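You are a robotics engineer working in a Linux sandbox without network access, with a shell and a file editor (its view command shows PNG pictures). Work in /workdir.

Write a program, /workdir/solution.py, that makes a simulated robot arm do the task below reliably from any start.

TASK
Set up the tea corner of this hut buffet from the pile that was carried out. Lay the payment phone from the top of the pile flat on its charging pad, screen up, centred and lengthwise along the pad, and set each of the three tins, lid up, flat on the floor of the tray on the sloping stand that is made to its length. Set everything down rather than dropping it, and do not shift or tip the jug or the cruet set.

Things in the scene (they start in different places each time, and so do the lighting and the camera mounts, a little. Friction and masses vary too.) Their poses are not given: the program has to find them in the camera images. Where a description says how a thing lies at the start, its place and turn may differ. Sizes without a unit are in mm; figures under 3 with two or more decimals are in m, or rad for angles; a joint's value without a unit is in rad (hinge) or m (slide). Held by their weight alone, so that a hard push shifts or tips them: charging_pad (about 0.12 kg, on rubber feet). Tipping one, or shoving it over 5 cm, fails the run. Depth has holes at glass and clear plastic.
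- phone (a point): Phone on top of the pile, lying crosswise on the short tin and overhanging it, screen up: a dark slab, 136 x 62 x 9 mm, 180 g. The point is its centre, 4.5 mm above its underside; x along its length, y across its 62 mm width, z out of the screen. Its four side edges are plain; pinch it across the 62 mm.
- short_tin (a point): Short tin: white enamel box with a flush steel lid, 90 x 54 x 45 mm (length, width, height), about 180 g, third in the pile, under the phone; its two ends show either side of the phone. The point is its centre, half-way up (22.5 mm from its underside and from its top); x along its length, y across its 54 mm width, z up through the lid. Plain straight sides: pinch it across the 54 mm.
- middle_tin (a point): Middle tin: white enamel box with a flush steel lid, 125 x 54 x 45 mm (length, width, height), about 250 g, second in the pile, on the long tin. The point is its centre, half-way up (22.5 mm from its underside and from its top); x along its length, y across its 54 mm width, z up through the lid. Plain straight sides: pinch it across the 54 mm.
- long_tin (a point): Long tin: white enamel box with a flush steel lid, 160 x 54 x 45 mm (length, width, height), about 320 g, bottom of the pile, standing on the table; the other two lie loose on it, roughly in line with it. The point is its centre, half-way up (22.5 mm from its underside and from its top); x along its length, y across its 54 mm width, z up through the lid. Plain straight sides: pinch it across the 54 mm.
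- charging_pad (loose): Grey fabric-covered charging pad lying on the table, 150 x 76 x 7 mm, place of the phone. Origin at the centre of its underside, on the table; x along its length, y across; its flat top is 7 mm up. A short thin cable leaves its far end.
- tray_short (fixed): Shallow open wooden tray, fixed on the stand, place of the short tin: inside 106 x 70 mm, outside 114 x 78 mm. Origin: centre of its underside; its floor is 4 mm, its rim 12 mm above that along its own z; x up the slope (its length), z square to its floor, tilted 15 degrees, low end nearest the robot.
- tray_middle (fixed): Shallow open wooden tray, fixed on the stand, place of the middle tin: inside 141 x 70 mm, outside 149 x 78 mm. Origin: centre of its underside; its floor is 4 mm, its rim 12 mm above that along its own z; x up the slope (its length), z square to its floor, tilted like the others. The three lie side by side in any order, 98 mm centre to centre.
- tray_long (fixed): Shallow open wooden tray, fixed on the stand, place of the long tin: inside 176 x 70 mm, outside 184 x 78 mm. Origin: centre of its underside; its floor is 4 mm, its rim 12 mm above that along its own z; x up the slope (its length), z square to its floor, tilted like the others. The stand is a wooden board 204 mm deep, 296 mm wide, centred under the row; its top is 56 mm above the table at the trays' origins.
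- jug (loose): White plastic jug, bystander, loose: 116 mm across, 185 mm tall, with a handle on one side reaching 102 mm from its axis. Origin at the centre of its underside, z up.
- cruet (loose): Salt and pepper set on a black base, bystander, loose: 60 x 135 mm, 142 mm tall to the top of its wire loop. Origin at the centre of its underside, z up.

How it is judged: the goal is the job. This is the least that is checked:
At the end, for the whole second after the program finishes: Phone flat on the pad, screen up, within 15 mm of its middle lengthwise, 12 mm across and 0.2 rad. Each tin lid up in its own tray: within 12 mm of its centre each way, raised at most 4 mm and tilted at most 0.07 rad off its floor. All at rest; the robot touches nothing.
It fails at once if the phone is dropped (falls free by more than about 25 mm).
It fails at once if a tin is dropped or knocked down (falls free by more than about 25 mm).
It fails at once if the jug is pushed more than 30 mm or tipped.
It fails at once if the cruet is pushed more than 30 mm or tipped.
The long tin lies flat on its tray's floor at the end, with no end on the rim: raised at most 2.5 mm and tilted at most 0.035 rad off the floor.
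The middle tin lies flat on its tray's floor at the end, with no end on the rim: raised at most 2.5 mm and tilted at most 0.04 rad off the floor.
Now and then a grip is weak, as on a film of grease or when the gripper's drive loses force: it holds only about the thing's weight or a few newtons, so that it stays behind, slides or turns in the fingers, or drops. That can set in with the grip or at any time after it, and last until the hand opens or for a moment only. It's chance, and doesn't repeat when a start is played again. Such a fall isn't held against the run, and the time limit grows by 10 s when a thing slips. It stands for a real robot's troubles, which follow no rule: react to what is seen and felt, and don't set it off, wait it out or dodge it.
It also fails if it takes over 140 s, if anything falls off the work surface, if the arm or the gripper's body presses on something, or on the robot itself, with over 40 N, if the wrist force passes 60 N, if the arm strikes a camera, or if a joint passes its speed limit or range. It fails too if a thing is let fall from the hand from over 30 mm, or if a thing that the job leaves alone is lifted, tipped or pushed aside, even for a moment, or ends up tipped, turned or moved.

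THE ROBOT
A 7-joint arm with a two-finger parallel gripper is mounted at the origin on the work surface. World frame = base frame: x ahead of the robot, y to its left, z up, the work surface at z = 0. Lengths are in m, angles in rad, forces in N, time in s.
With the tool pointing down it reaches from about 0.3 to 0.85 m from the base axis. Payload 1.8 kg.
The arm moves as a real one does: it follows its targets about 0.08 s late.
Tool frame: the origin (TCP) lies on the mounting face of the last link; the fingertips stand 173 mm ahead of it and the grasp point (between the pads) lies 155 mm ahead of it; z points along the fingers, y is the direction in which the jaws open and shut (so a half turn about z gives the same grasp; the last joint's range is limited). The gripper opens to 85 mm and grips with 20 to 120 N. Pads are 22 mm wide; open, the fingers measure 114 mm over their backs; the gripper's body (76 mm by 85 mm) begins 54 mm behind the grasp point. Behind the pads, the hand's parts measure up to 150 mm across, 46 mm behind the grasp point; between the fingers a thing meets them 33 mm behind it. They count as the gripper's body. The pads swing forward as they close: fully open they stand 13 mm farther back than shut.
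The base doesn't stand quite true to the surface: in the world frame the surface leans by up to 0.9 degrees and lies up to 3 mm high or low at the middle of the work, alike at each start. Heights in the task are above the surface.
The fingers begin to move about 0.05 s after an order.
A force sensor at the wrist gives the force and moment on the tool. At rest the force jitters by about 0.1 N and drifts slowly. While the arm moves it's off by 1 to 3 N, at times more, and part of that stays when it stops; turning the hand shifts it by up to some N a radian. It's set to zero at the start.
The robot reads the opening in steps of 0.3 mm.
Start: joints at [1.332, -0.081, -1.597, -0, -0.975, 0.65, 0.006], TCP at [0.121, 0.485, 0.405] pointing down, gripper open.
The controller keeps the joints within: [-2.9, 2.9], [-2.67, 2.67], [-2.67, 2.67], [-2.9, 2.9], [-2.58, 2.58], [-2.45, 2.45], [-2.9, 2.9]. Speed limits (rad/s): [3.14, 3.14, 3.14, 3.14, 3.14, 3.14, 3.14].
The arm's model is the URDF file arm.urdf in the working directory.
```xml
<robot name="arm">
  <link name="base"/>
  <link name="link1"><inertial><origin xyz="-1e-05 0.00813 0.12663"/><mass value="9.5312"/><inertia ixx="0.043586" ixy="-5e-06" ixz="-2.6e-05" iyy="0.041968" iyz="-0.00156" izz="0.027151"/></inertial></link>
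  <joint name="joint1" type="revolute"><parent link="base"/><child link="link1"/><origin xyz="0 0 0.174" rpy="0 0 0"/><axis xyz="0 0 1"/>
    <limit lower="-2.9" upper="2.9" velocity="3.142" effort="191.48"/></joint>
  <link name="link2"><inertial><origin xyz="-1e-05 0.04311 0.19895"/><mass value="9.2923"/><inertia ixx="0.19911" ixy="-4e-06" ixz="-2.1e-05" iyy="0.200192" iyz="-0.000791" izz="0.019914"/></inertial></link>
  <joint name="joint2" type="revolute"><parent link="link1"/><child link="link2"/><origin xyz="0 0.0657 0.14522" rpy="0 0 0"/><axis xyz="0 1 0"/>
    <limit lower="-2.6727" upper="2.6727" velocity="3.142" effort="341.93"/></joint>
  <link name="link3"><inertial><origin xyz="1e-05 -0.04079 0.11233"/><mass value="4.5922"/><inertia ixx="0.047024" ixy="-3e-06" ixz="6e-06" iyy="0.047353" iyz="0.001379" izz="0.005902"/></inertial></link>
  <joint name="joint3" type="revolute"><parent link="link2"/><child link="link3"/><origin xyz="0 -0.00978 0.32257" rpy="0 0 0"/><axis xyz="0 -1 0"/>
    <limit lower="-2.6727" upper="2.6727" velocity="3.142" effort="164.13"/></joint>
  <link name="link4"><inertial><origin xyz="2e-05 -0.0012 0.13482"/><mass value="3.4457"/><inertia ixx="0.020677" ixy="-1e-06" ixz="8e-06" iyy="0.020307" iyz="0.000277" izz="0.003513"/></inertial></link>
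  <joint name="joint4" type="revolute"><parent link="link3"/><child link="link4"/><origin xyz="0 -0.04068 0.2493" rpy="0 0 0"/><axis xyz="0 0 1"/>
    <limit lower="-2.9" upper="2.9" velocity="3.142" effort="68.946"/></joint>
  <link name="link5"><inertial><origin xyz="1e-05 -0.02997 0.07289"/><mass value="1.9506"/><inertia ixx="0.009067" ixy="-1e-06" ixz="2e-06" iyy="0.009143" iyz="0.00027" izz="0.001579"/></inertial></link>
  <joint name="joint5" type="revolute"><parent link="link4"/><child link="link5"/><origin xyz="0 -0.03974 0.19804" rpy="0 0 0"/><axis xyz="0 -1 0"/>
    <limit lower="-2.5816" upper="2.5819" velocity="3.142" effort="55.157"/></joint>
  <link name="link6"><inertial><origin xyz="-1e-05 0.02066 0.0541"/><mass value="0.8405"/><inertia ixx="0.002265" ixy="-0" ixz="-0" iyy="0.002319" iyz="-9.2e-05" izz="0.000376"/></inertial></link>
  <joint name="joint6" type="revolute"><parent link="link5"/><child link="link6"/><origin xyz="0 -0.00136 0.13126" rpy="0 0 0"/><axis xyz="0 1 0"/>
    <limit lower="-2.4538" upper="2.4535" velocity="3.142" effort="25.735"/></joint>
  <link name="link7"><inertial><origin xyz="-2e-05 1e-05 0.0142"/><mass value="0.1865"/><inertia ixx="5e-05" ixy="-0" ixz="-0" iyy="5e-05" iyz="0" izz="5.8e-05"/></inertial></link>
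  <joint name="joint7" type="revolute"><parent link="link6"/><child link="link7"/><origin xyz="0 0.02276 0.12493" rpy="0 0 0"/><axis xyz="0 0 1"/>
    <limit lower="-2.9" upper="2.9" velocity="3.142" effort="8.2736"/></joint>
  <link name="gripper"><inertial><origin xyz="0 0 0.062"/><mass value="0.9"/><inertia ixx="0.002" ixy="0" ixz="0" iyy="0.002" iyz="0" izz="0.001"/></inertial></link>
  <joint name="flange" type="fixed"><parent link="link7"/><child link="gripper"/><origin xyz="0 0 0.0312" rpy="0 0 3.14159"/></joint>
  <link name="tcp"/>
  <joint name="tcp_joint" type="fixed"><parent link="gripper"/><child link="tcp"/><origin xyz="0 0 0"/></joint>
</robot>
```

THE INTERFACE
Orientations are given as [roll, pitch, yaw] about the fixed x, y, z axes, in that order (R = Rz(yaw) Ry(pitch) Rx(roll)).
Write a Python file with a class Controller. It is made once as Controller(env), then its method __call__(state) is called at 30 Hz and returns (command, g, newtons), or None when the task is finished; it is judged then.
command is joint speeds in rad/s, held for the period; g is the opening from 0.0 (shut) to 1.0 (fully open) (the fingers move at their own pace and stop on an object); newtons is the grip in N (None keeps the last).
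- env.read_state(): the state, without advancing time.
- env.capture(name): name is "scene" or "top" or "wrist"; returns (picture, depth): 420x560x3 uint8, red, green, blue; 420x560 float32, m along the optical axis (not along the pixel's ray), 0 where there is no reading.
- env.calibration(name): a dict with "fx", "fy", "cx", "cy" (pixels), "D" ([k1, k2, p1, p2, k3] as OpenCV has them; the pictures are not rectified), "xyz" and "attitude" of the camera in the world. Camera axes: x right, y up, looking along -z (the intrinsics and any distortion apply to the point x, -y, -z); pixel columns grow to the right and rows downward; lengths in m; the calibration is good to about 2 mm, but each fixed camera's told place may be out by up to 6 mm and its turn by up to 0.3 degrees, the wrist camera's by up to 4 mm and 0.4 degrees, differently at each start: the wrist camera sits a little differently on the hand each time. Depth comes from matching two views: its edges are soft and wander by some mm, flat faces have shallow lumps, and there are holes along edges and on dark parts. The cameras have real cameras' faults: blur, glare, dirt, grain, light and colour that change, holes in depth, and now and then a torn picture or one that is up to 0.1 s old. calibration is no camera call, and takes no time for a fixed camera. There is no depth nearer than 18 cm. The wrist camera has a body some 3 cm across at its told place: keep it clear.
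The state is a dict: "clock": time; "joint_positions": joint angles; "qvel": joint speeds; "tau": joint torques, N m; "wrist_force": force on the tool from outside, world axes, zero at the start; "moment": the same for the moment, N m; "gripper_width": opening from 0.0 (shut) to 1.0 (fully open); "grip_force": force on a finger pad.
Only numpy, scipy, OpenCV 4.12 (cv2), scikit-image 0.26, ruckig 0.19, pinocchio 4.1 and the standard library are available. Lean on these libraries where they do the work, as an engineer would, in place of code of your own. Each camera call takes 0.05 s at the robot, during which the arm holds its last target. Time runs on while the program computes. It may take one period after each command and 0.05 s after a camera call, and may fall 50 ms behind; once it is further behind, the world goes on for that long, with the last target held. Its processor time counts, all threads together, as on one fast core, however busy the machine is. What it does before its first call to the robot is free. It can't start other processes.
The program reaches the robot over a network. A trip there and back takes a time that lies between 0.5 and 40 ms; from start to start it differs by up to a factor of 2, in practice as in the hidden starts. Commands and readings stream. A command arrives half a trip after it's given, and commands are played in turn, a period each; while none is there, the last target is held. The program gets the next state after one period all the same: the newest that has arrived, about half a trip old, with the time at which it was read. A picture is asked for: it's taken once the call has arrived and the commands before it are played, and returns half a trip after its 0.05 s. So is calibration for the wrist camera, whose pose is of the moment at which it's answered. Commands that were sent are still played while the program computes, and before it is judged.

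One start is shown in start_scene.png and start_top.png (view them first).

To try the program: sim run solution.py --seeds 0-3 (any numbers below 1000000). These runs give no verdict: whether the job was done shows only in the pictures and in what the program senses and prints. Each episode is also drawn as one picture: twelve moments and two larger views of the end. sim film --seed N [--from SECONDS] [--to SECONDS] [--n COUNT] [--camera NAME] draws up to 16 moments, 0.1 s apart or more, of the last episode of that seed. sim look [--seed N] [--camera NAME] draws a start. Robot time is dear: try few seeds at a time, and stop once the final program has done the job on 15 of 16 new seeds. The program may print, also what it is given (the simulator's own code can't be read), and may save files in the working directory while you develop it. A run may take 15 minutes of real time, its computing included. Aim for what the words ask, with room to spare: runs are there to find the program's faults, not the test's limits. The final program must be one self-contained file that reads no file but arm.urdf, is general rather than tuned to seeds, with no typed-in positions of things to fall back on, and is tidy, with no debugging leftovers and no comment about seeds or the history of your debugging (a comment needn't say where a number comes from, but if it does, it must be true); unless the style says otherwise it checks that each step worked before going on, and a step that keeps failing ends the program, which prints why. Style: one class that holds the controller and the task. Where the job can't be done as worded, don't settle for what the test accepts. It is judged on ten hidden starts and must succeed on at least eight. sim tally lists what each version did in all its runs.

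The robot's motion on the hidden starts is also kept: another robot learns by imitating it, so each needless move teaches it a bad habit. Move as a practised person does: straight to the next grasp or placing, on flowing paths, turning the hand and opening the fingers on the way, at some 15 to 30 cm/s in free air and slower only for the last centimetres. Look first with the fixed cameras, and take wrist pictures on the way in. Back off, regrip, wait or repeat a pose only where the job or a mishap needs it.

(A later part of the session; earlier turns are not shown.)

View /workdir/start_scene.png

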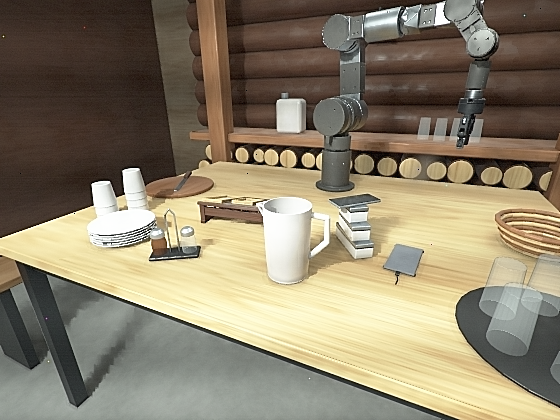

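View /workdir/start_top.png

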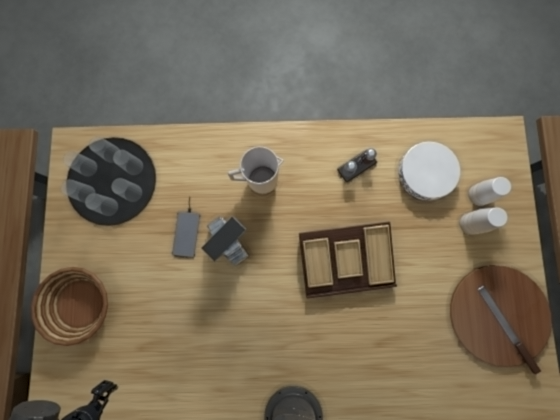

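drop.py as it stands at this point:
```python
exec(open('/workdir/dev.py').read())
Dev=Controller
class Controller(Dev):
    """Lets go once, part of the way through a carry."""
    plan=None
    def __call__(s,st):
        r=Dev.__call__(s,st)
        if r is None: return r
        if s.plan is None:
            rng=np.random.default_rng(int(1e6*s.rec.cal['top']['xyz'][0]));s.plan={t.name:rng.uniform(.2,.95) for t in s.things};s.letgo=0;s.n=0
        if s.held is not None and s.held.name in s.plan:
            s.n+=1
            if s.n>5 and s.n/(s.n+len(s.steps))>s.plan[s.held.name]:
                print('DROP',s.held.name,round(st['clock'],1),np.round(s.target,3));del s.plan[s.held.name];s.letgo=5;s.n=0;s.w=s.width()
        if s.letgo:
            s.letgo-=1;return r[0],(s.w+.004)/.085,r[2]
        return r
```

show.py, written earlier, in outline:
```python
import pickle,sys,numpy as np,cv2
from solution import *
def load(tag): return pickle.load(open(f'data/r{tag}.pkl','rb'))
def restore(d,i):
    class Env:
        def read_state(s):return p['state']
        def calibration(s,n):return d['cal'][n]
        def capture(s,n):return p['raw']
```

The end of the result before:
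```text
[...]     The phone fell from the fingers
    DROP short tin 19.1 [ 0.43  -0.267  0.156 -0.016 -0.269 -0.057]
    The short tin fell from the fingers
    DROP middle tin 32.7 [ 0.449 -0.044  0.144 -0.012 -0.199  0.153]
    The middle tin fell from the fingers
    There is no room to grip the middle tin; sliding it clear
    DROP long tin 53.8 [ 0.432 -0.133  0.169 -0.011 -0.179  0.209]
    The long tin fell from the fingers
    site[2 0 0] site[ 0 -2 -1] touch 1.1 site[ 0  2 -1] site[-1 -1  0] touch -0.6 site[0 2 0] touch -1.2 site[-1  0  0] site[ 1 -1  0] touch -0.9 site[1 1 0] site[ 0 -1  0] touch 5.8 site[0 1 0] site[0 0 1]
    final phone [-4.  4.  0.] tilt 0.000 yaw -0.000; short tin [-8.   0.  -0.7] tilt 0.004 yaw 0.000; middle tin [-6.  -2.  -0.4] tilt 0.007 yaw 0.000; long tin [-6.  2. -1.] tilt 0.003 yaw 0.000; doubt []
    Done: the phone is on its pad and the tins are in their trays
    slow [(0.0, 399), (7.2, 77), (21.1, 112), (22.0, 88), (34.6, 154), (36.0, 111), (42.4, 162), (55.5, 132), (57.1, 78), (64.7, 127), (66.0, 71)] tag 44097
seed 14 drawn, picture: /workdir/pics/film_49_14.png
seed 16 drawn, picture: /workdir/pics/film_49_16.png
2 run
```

```bash
cd /workdir && sim run drop.py --seeds 17 | sed 's/(forces smoothed.*limit)//'
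```

```text
seed 17: ran (71.18 s, 1.43 s of it while the program computed)
  peaks : {'wrist_N': 15.88, 'joint_speed': 0.35}
  printed:
    DROP phone 5.4 [ 0.538  0.205  0.171  0.003 -0.005 -0.744]
    The phone fell from the fingers
    There is no room to grip the phone; sliding it clear
    DROP short tin 25.0 [ 0.592  0.111  0.154 -0.001 -0.079  0.375]
    The short tin fell from the fingers
    DROP middle tin 42.4 [ 0.528 -0.376  0.179 -0.012 -0.248 -0.011]
    The middle tin fell from the fingers
    DROP long tin 58.7 [ 0.545 -0.235  0.149 -0.013 -0.268 -0.065]
    The long tin has shifted in the fingers
    The long tin fell from the fingers
    site[ 3 -2  0] touch 0.0 site[1 0 0] site[0 1 0] touch -0.1 site[0 0 0] site[0 0 1] touch -1.1 site[2 0 0] site[0 0 1] touch -1.4 site[-3  0  0] NOTOUCH 42.9 site[ 1  1 -1] site[ 1 -1  0] touch -1.5 site[0 1 0]
    final phone [ 2.  2. -0.] tilt 0.000 yaw -0.000; short tin [-8.   1.  -0.7] tilt 0.005 yaw 0.000; middle tin [-6.   0.  -0.8] tilt 0.004 yaw 0.000; long tin [-8.  -2.  -0.6] tilt 0.004 yaw 0.000; doubt []
    Done: the phone is on its pad and the tins are in their trays
    slow [(0.0, 374), (7.4, 77), (14.7, 78), (27.0, 99), (28.3, 105), (44.4, 110), (45.8, 117), (61.1, 242), (62.6, 94), (69.6, 75)] tag 61263
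seed 17 drawn, picture: /workdir/pics/film_50_17.png
1 run
```

```bash
cd /workdir && cat > t12.py <<'E'
from show import *
d=load('86356')
idx=[i for i,p in enumerate(d['pics']) if p['name']=='wrist' and p['held'] is None and p['things'][2]['strayed']][0]
for size,lid in (((.125,.045,.054),(0,1,0)),((.125,.054,.045),(0,0,-1)),((.054,.045,.125),(0,1,0))):
    c,v=restore(d,idx);t=c.things[2];t.pose=t.pose@c.frame((0,0,size[2]-.045));t.size=np.array(size);t.lid=np.array(lid,float)
    c.q=np.array(c.state['joint_positions']);c.target=d['log'][d['pics'][idx]['tick']][1].copy()
    def task():
        for k in range(4):
            if t.lid@UP>.5:break
            yield from c.turn_over(t);print('  ',t.size,t.lid,t.pose[:3,3].round(3),t.pose[2,2].round(3),t.jammed)
    c.task=task();st=dict(c.state);n=0
    while True:
        r=c(st);n+=1
        if r is None:break
        w=max(r[1],t.size[1]/.085)
        st=dict(st,joint_positions=c.q.copy(),gripper_width=w,grip_force=(r[2] or 0) if r[1]<w else 0)
    print('secs',n/30)
E
python3 t12.py
```

```bash
cd /workdir && sim run solution.py --seeds 30-33 | sed 's/(forces smoothed.*limit)//'
```

```text
The middle tin is not lid up; turning it
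   [0.054 0.045 0.125] [0. 1. 0.] [0.419 0.038 0.118] 1.0 False
The middle tin stands on its end; turning it
   [0.125 0.054 0.045] [0. 0. 1.] [0.42  0.038 0.038] 1.0 False
secs 14.7
The middle tin is not lid up; turning it
   [0.125 0.054 0.045] [ 0.  0. -1.] [0.469 0.062 0.052] 0.954 True
The middle tin is not lid up; turning it
   [0.125 0.054 0.045] [ 0.  0. -1.] [0.469 0.062 0.052] 0.954 True
The middle tin is not lid up; turning it
   [0.125 0.054 0.045] [ 0.  0. -1.] [0.469 0.062 0.052] 0.954 True
The middle tin is not lid up; turning it
   [0.125 0.054 0.045] [ 0.  0. -1.] [0.469 0.062 0.052] 0.954 True
secs 0.03333333333333333
The middle tin stands on its end; turning it
   [0.125 0.054 0.045] [0. 0. 1.] [0.423 0.051 0.038] 1.0 False
secs 7.533333333333333
```

```text
seed 30: ran (29.64 s, 0.42 s of it while the program computed)
  peaks : {'wrist_N': 17.29, 'joint_speed': 0.47}
  printed:
    Done: the phone is on its pad and the tins are in their trays
seed 31: ran (35.58 s, 0.44 s of it while the program computed)
  peaks : {'wrist_N': 14.3, 'joint_speed': 0.34}
  printed:
    Done: the phone is on its pad and the tins are in their trays
seed 32: ran (36.98 s, 0.58 s of it while the program computed)
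  peaks : {'wrist_N': 16.62, 'joint_speed': 0.35}
  printed:
    The long tin fell from the fingers
    Done: the phone is on its pad and the tins are in their trays
seed 33: ran (39.73 s, 0.39 s of it while the program computed)
  peaks : {'wrist_N': 16.66, 'joint_speed': 0.34}
  printed:
    The middle tin stayed behind
    Done: the phone is on its pad and the tins are in their trays
seed 30 drawn, picture: /workdir/pics/film_54_30.png
seed 31 drawn, picture: /workdir/pics/film_54_31.png
seed 32 drawn, picture: /workdir/pics/film_54_32.png
seed 33 drawn, picture: /workdir/pics/film_54_33.png
4 run
```

```bash
cd /workdir && cat > ends.py <<'E'
import sys,cv2,numpy as np
ims=[]
for f in sys.argv[1:]:
    im=cv2.imread(f)[675:];e=np.hstack([im[:,:600],cv2.resize(im[130:340,760:1040],(600,450),interpolation=cv2.INTER_CUBIC)])
    cv2.putText(e,f[-6:-4],(500,30),0,1,(255,255,0),2);ims.append(cv2.resize(e,None,fx=.8,fy=.8,interpolation=cv2.INTER_AREA))
while len(ims)%2:ims.append(ims[0]*0)
cv2.imwrite('a.png',np.vstack([np.hstack(ims[i:i+2]) for i in range(0,len(ims),2)]))
E
python3 ends.py pics/film_54_3*.png
```

View /workdir/a.png

View /workdir/pics/film_54_32.png

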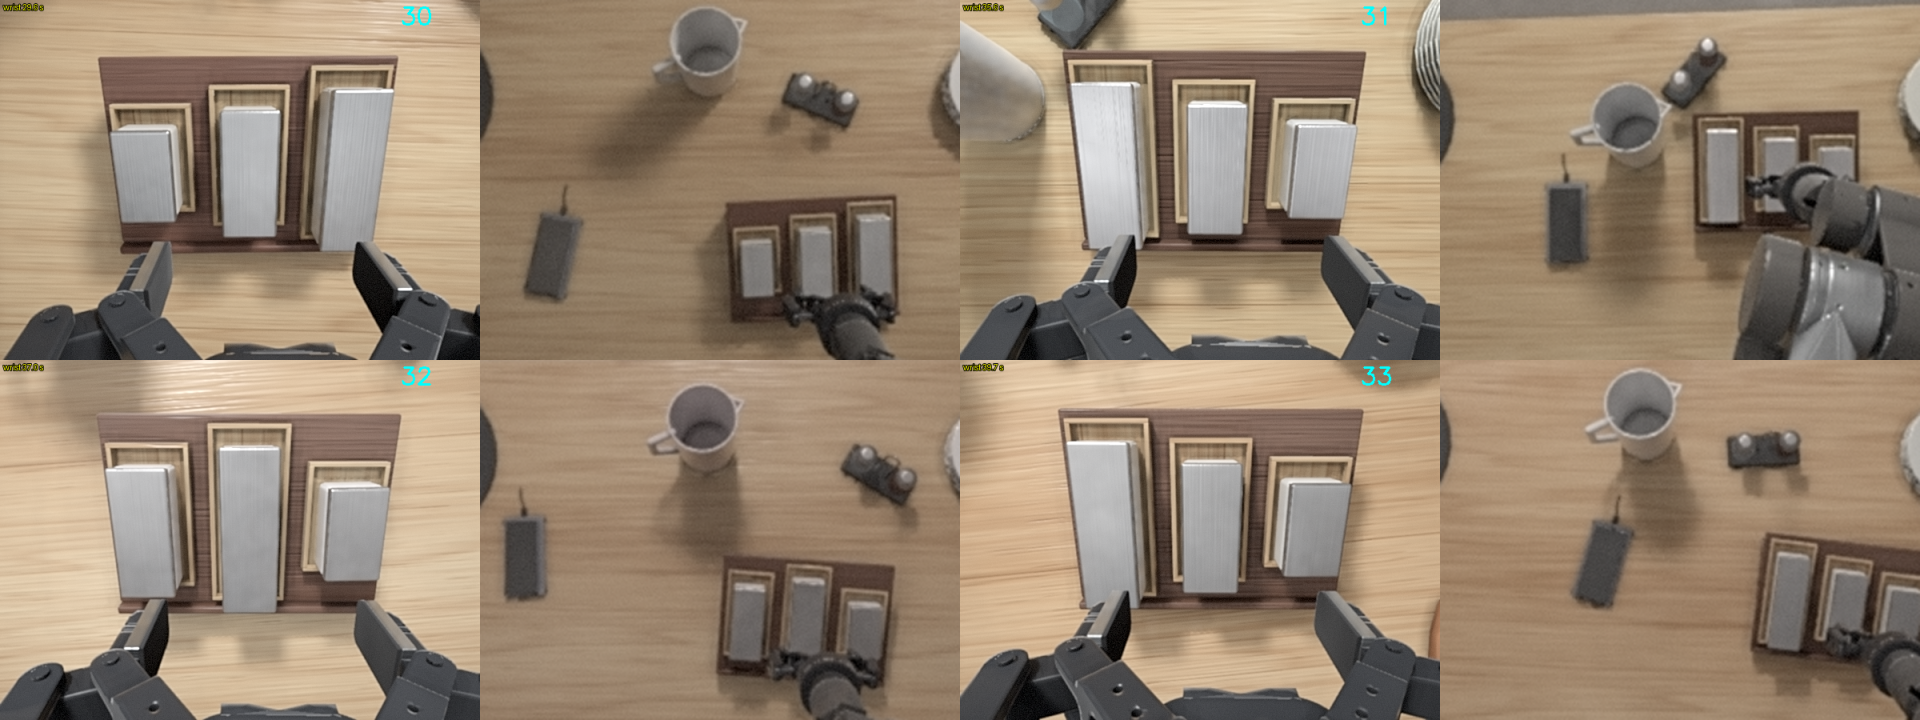

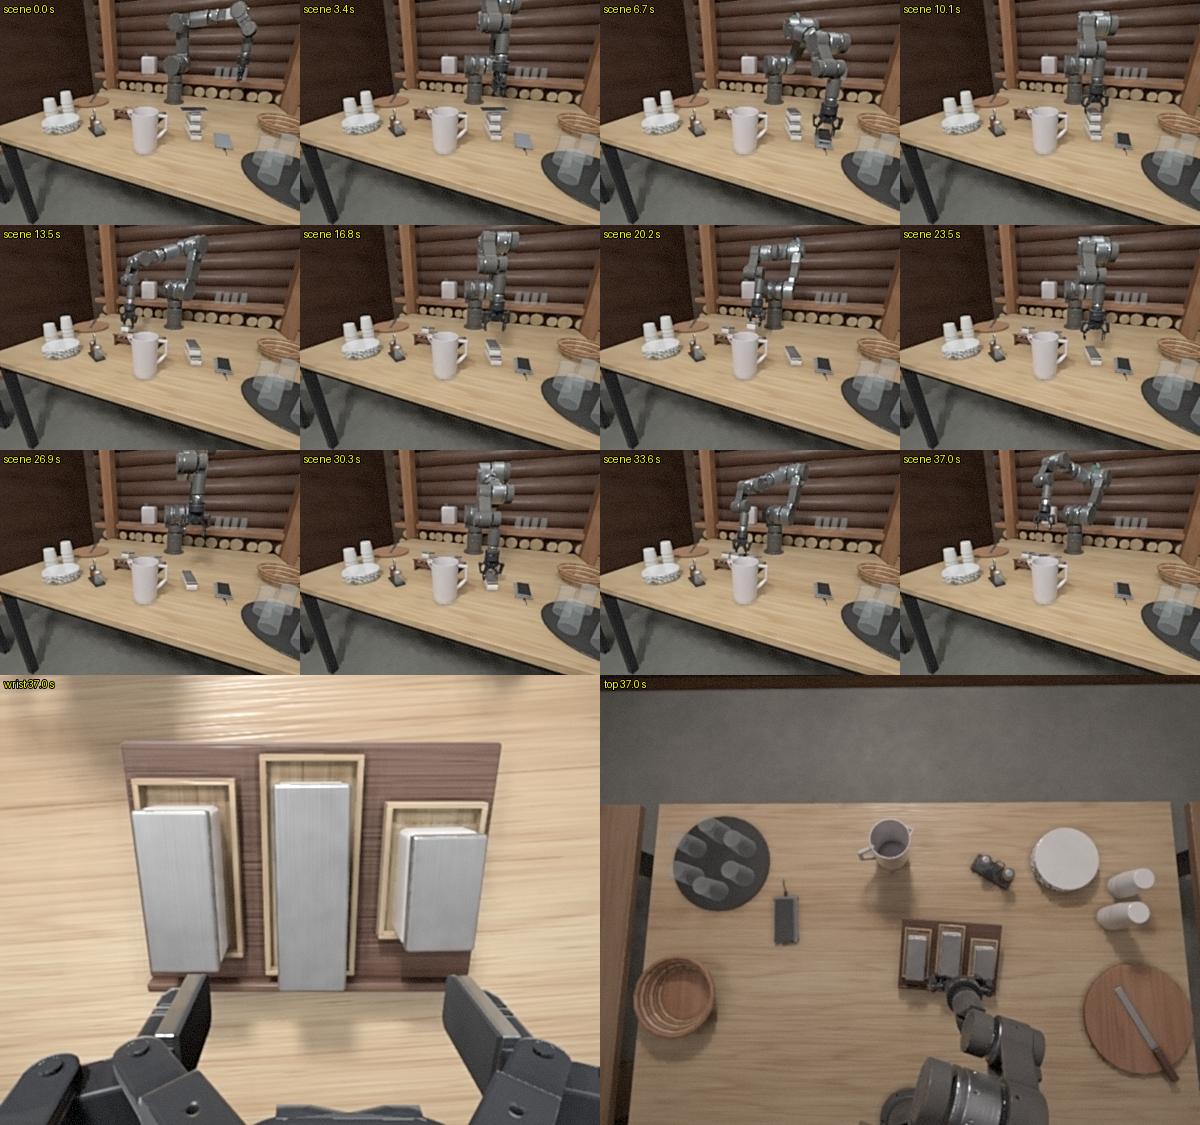

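```bash
cd /workdir && sim film --seed 32 --from 24.2 --to 26.0 --n 12 --camera wrist; sim tally | tail -3
```

```text
picture: /workdir/pics/part_2_32.png
version 5, dev.py: 8 runs, on seeds 2,20-25; peak wrist force 60 N, highest fall 0 mm, largest shift of a thing to be left alone 0 mm
version 6, dev.py: 2 runs, on seeds 2,22; peak wrist force 17 N, highest fall 0 mm, largest shift of a thing to be left alone 0 mm
version 7, solution.py as it stands: 4 runs, on seeds 30-33; peak wrist force 17 N, highest fall 16 mm, largest shift of a thing to be left alone 0 mm
```

View /workdir/pics/part_2_32.png

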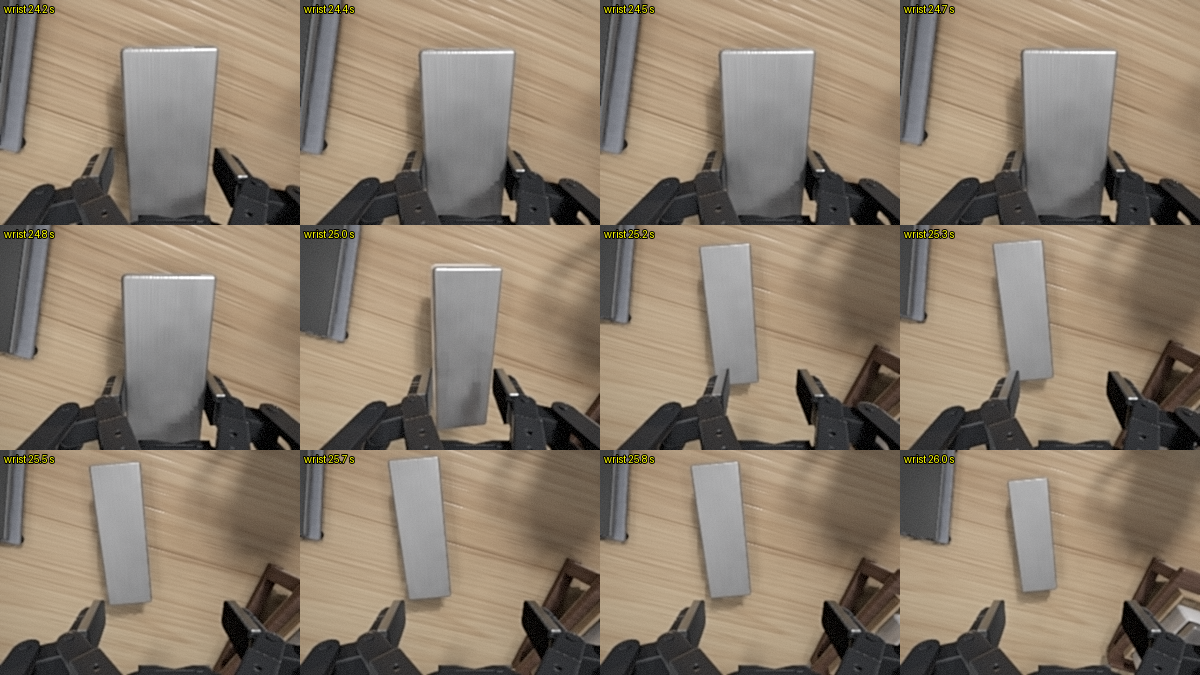

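```bash
cd /workdir && sim run solution.py --seeds 34-39 | sed 's/(forces smoothed.*limit)//' | tee o.txt; python3 ends.py $(grep -o '/workdir/pics/.*png' o.txt)
```

View /workdir/a.png

```text
seed 34: ran (39.05 s, 0.43 s of it while the program computed)
  peaks : {'wrist_N': 15.05, 'joint_speed': 0.29}
  printed:
    The phone stayed behind
    Done: the phone is on its pad and the tins are in their trays
seed 35: ran (36.07 s, 0.49 s of it while the program computed)
  peaks : {'wrist_N': 13.63, 'joint_speed': 0.47}
  printed:
    Done: the phone is on its pad and the tins are in their trays
seed 36: ran (35.66 s, 0.43 s of it while the program computed)
  peaks : {'wrist_N': 10.36, 'joint_speed': 0.43}
  printed:
    Done: the phone is on its pad and the tins are in their trays
seed 37: ran (33.1 s, 0.43 s of it while the program computed)
  peaks : {'wrist_N': 10.67, 'joint_speed': 0.3}
  printed:
    Done: the phone is on its pad and the tins are in their trays
seed 38: ran (31.18 s, 0.42 s of it while the program computed)
  peaks : {'wrist_N': 11.55, 'joint_speed': 0.44}
  printed:
    Done: the phone is on its pad and the tins are in their trays
seed 39: ran (37.54 s, 0.42 s of it while the program computed)
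  peaks : {'wrist_N': 13.29, 'joint_speed': 0.43}
  printed:
    Done: the phone is on its pad and the tins are in their trays
seed 34 drawn, picture: /workdir/pics/film_60_34.png
seed 35 drawn, picture: /workdir/pics/film_60_35.png
seed 36 drawn, picture: /workdir/pics/film_60_36.png
seed 37 drawn, picture: /workdir/pics/film_60_37.png
seed 38 drawn, picture: /workdir/pics/film_60_38.png
seed 39 drawn, picture: /workdir/pics/film_60_39.png
6 run
```

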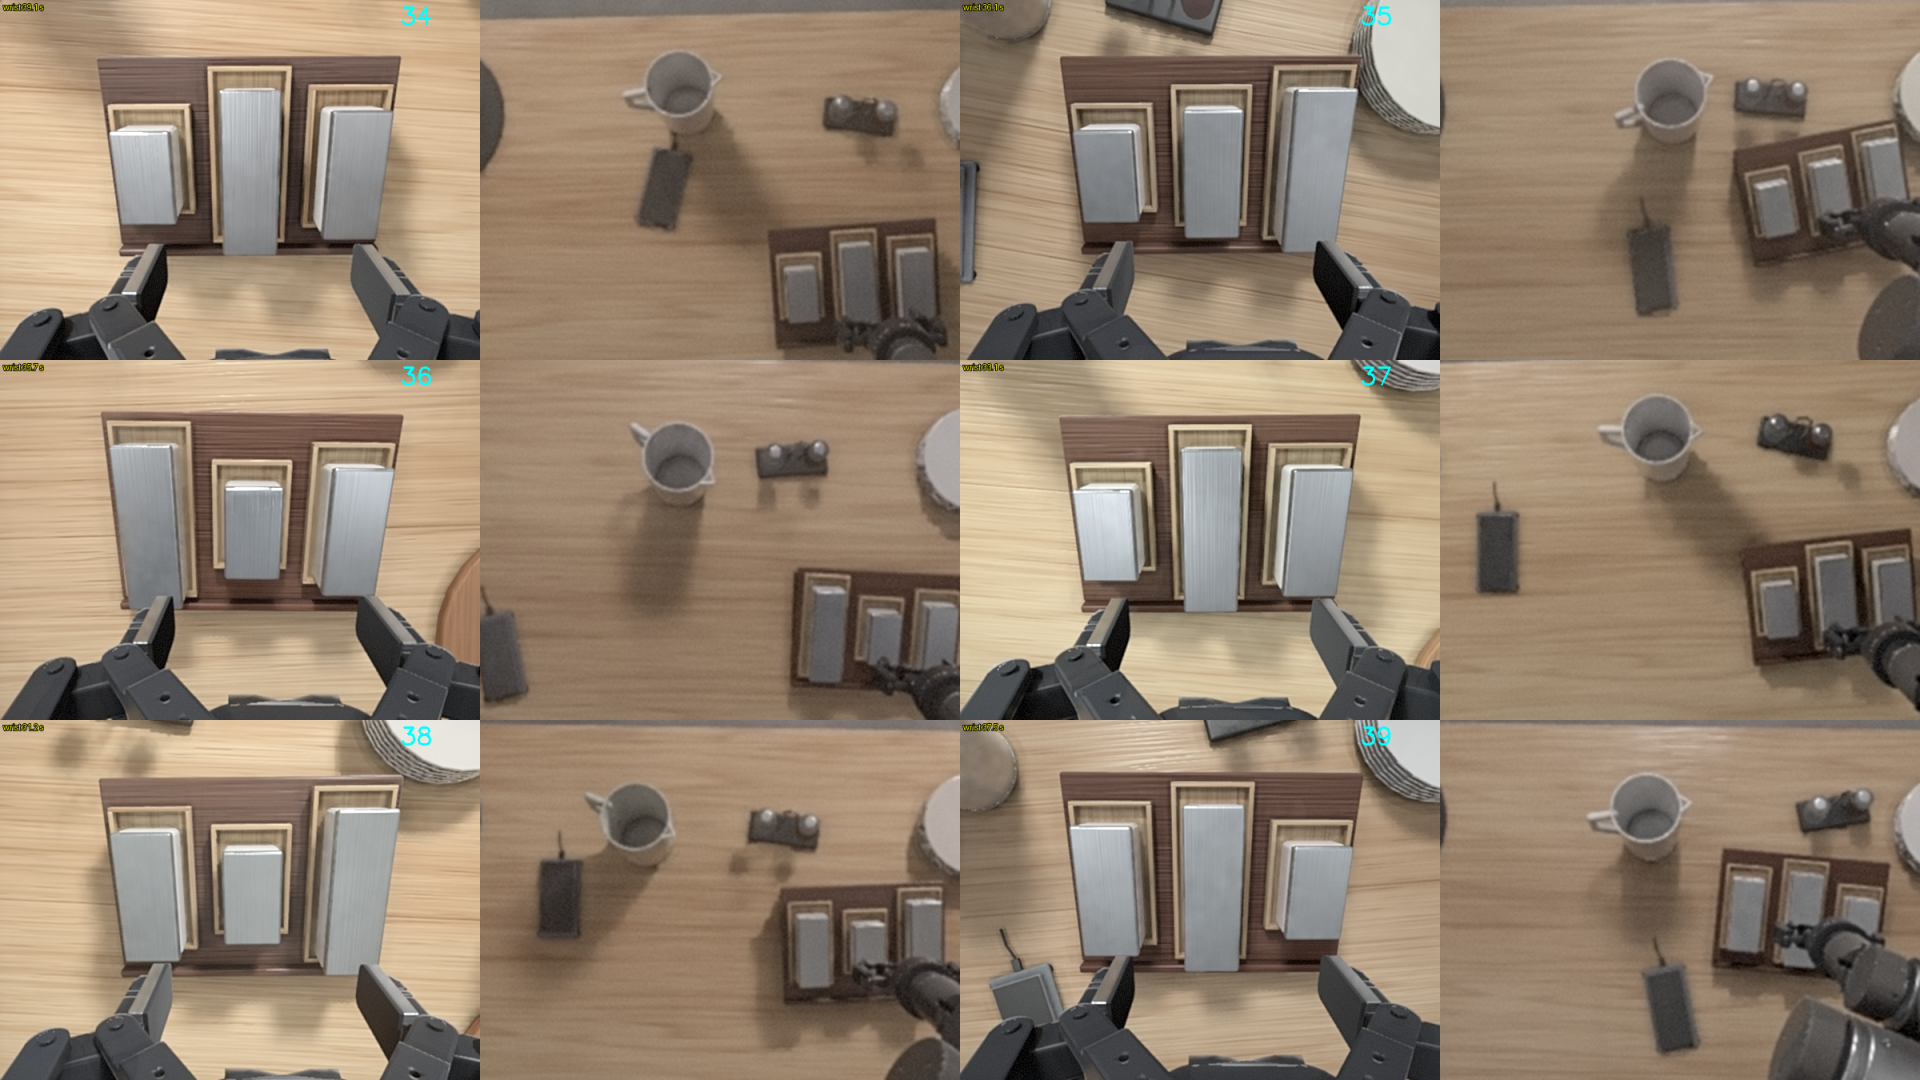

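```bash
cd /workdir && sim film --seed 34 --from 4 --to 15 --n 16 --camera scene; sim run solution.py --seeds 40-45 | sed 's/(forces smoothed.*limit)//' | tee o.txt; python3 ends.py $(grep -o '/workdir/pics/.*png' o.txt); sim tally
```

View /workdir/a.png

```text
picture: /workdir/pics/part_3_34.png
seed 40: ran (32.0 s, 0.44 s of it while the program computed)
  peaks : {'wrist_N': 10.63, 'joint_speed': 0.49}
  printed:
    Done: the phone is on its pad and the tins are in their trays
seed 41: ran (33.32 s, 0.43 s of it while the program computed)
  peaks : {'wrist_N': 16.2, 'joint_speed': 0.32}
  printed:
    Done: the phone is on its pad and the tins are in their trays
seed 42: ran (38.85 s, 0.43 s of it while the program computed)
  peaks : {'wrist_N': 10.63, 'joint_speed': 0.41}
  printed:
    Done: the phone is on its pad and the tins are in their trays
seed 43: ran (32.52 s, 0.44 s of it while the program computed)
  peaks : {'wrist_N': 10.79, 'joint_speed': 0.55}
  printed:
    Done: the phone is on its pad and the tins are in their trays
seed 44: ran (32.85 s, 0.42 s of it while the program computed)
  peaks : {'wrist_N': 11.9, 'joint_speed': 0.49}
  printed:
    Done: the phone is on its pad and the tins are in their trays
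seed 45: ran (34.49 s, 0.41 s of it while the program computed)
  peaks : {'wrist_N': 11.54, 'joint_speed': 0.44}
  printed:
    Done: the phone is on its pad and the tins are in their trays
seed 40 drawn, picture: /workdir/pics/film_66_40.png
seed 41 drawn, picture: /workdir/pics/film_66_41.png
seed 42 drawn, picture: /workdir/pics/film_66_42.png
seed 43 drawn, picture: /workdir/pics/film_66_43.png
seed 44 drawn, picture: /workdir/pics/film_66_44.png
seed 45 drawn, picture: /workdir/pics/film_66_45.png
6 run
version 1, grab.py: 9 runs, on seeds 0-7,22; peak wrist force 1 N, highest fall 0 mm, largest shift of a thing to be left alone 0 mm
version 2, tour.py: 2 runs, on seeds 0-1; peak wrist force 11 N, highest fall 0 mm, largest shift of a thing to be left alone 0 mm
version 3, dev.py: 12 runs, on seeds 0-11; peak wrist force 17 N, highest fall 8 mm, largest shift of a thing to be left alone 0 mm
version 4, drop.py: 17 runs, on seeds 11-17; peak wrist force 28 N, highest fall 130 mm, largest shift of a thing to be left alone 0 mm
version 5, dev.py: 8 runs, on seeds 2,20-25; peak wrist force 60 N, highest fall 0 mm, largest shift of a thing to be left alone 0 mm
version 6, dev.py: 2 runs, on seeds 2,22; peak wrist force 17 N, highest fall 0 mm, largest shift of a thing to be left alone 0 mm
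version 7, solution.py as it stands: 16 runs, on seeds 30-45; peak wrist force 17 N, highest fall 16 mm, largest shift of a thing to be left alone 0 mm
```

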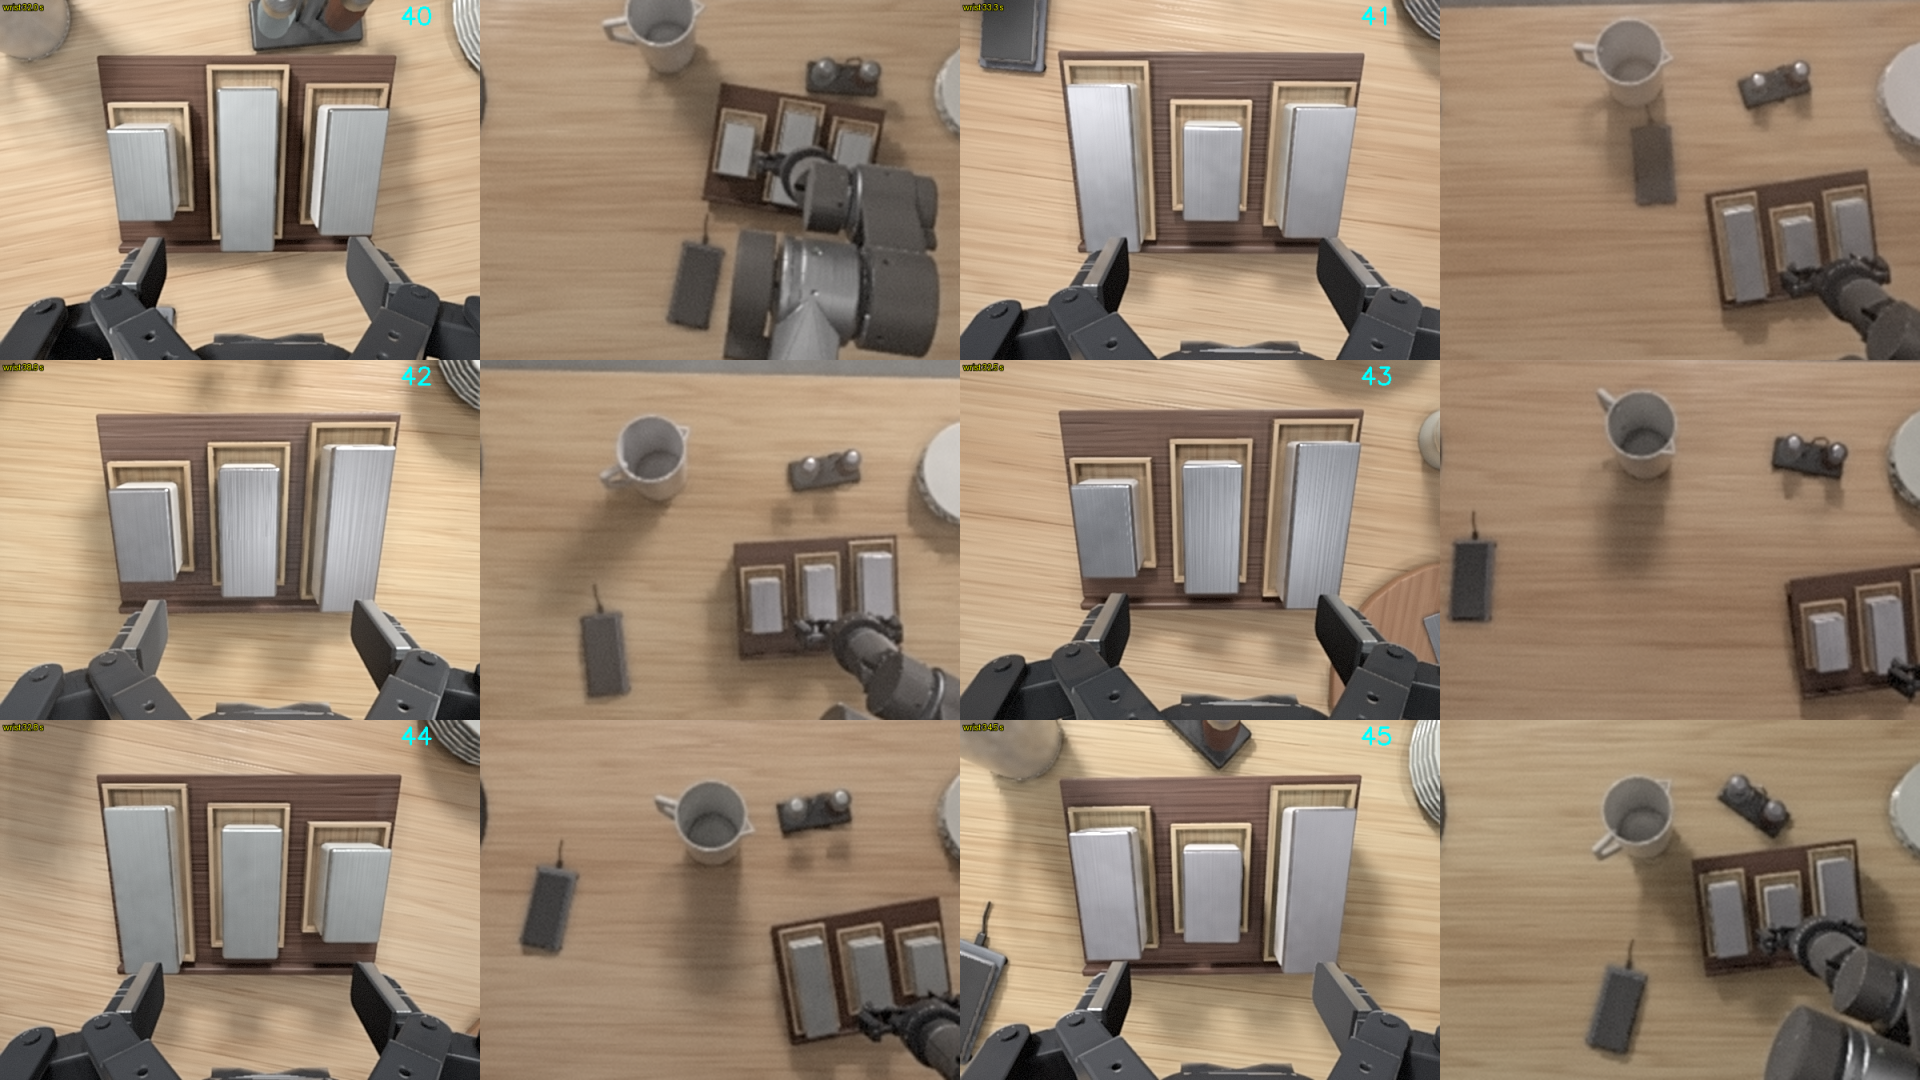

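View /workdir/pics/part_3_34.png

```bash
cd /workdir && grep -n "print(\|open(\|seed\|debug" solution.py; grep -c "^class" solution.py
```

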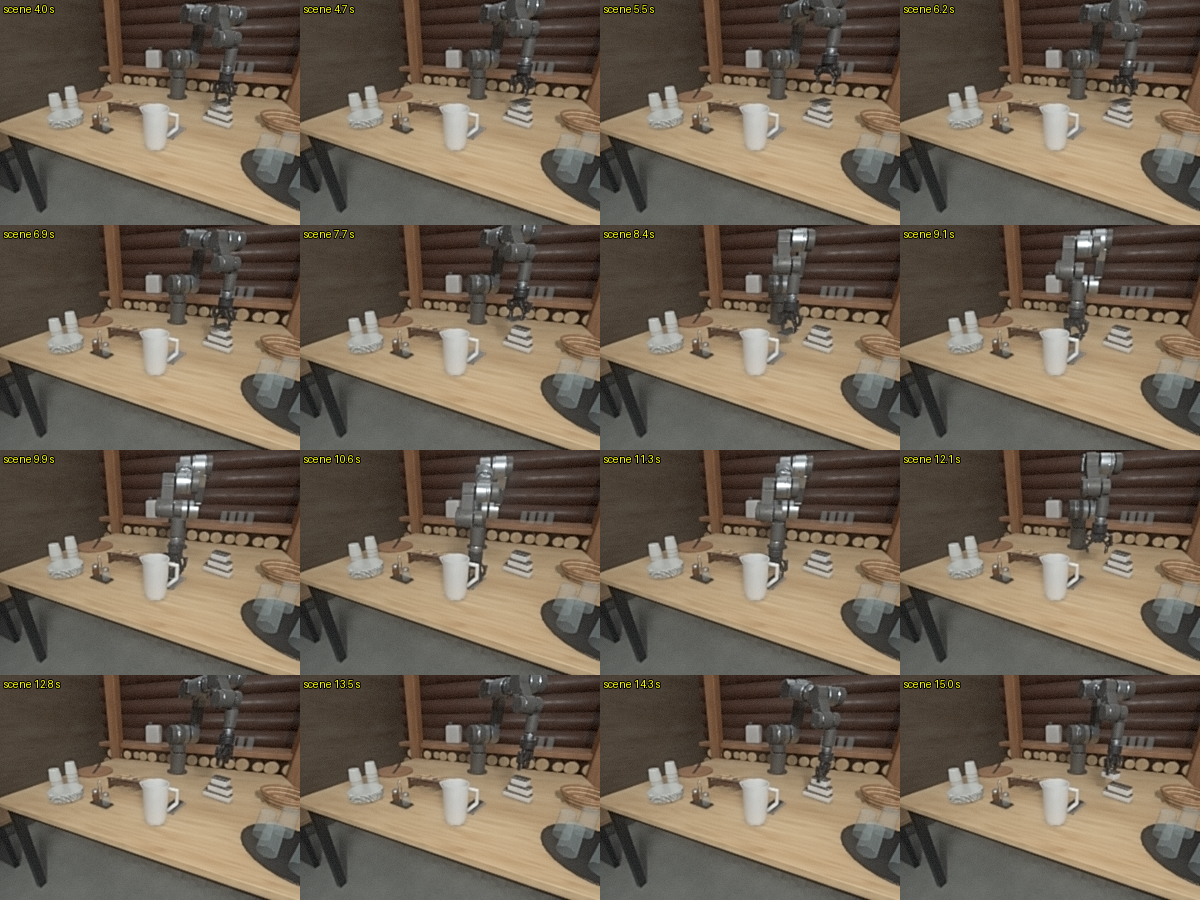

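```text
87:            print(f"Stopped: {reason}")
110:                print("Done: the phone is on its pad and the tins are in their trays")
142:            print(f"The {thing.name} is not where it was expected")
160:            print(f"The hand met something on its way to the {thing.name}")
170:            print(f"The grip on the {thing.name} is {'weak' if fits else 'wrong'}")
195:                    print(f"The {thing.name} has shifted in the fingers")
209:            print(f"The {thing.name} touched too high to be let go")
233:        print(f"The {thing.name} {'stayed behind' if stayed else 'fell from the fingers'}")
279:        print(f"The {tin.name} {'stands on its end' if on_end else 'is not lid up'}; turning it")
307:        print(f"There is no room to grip the {thing.name}; sliding it clear")
1
```

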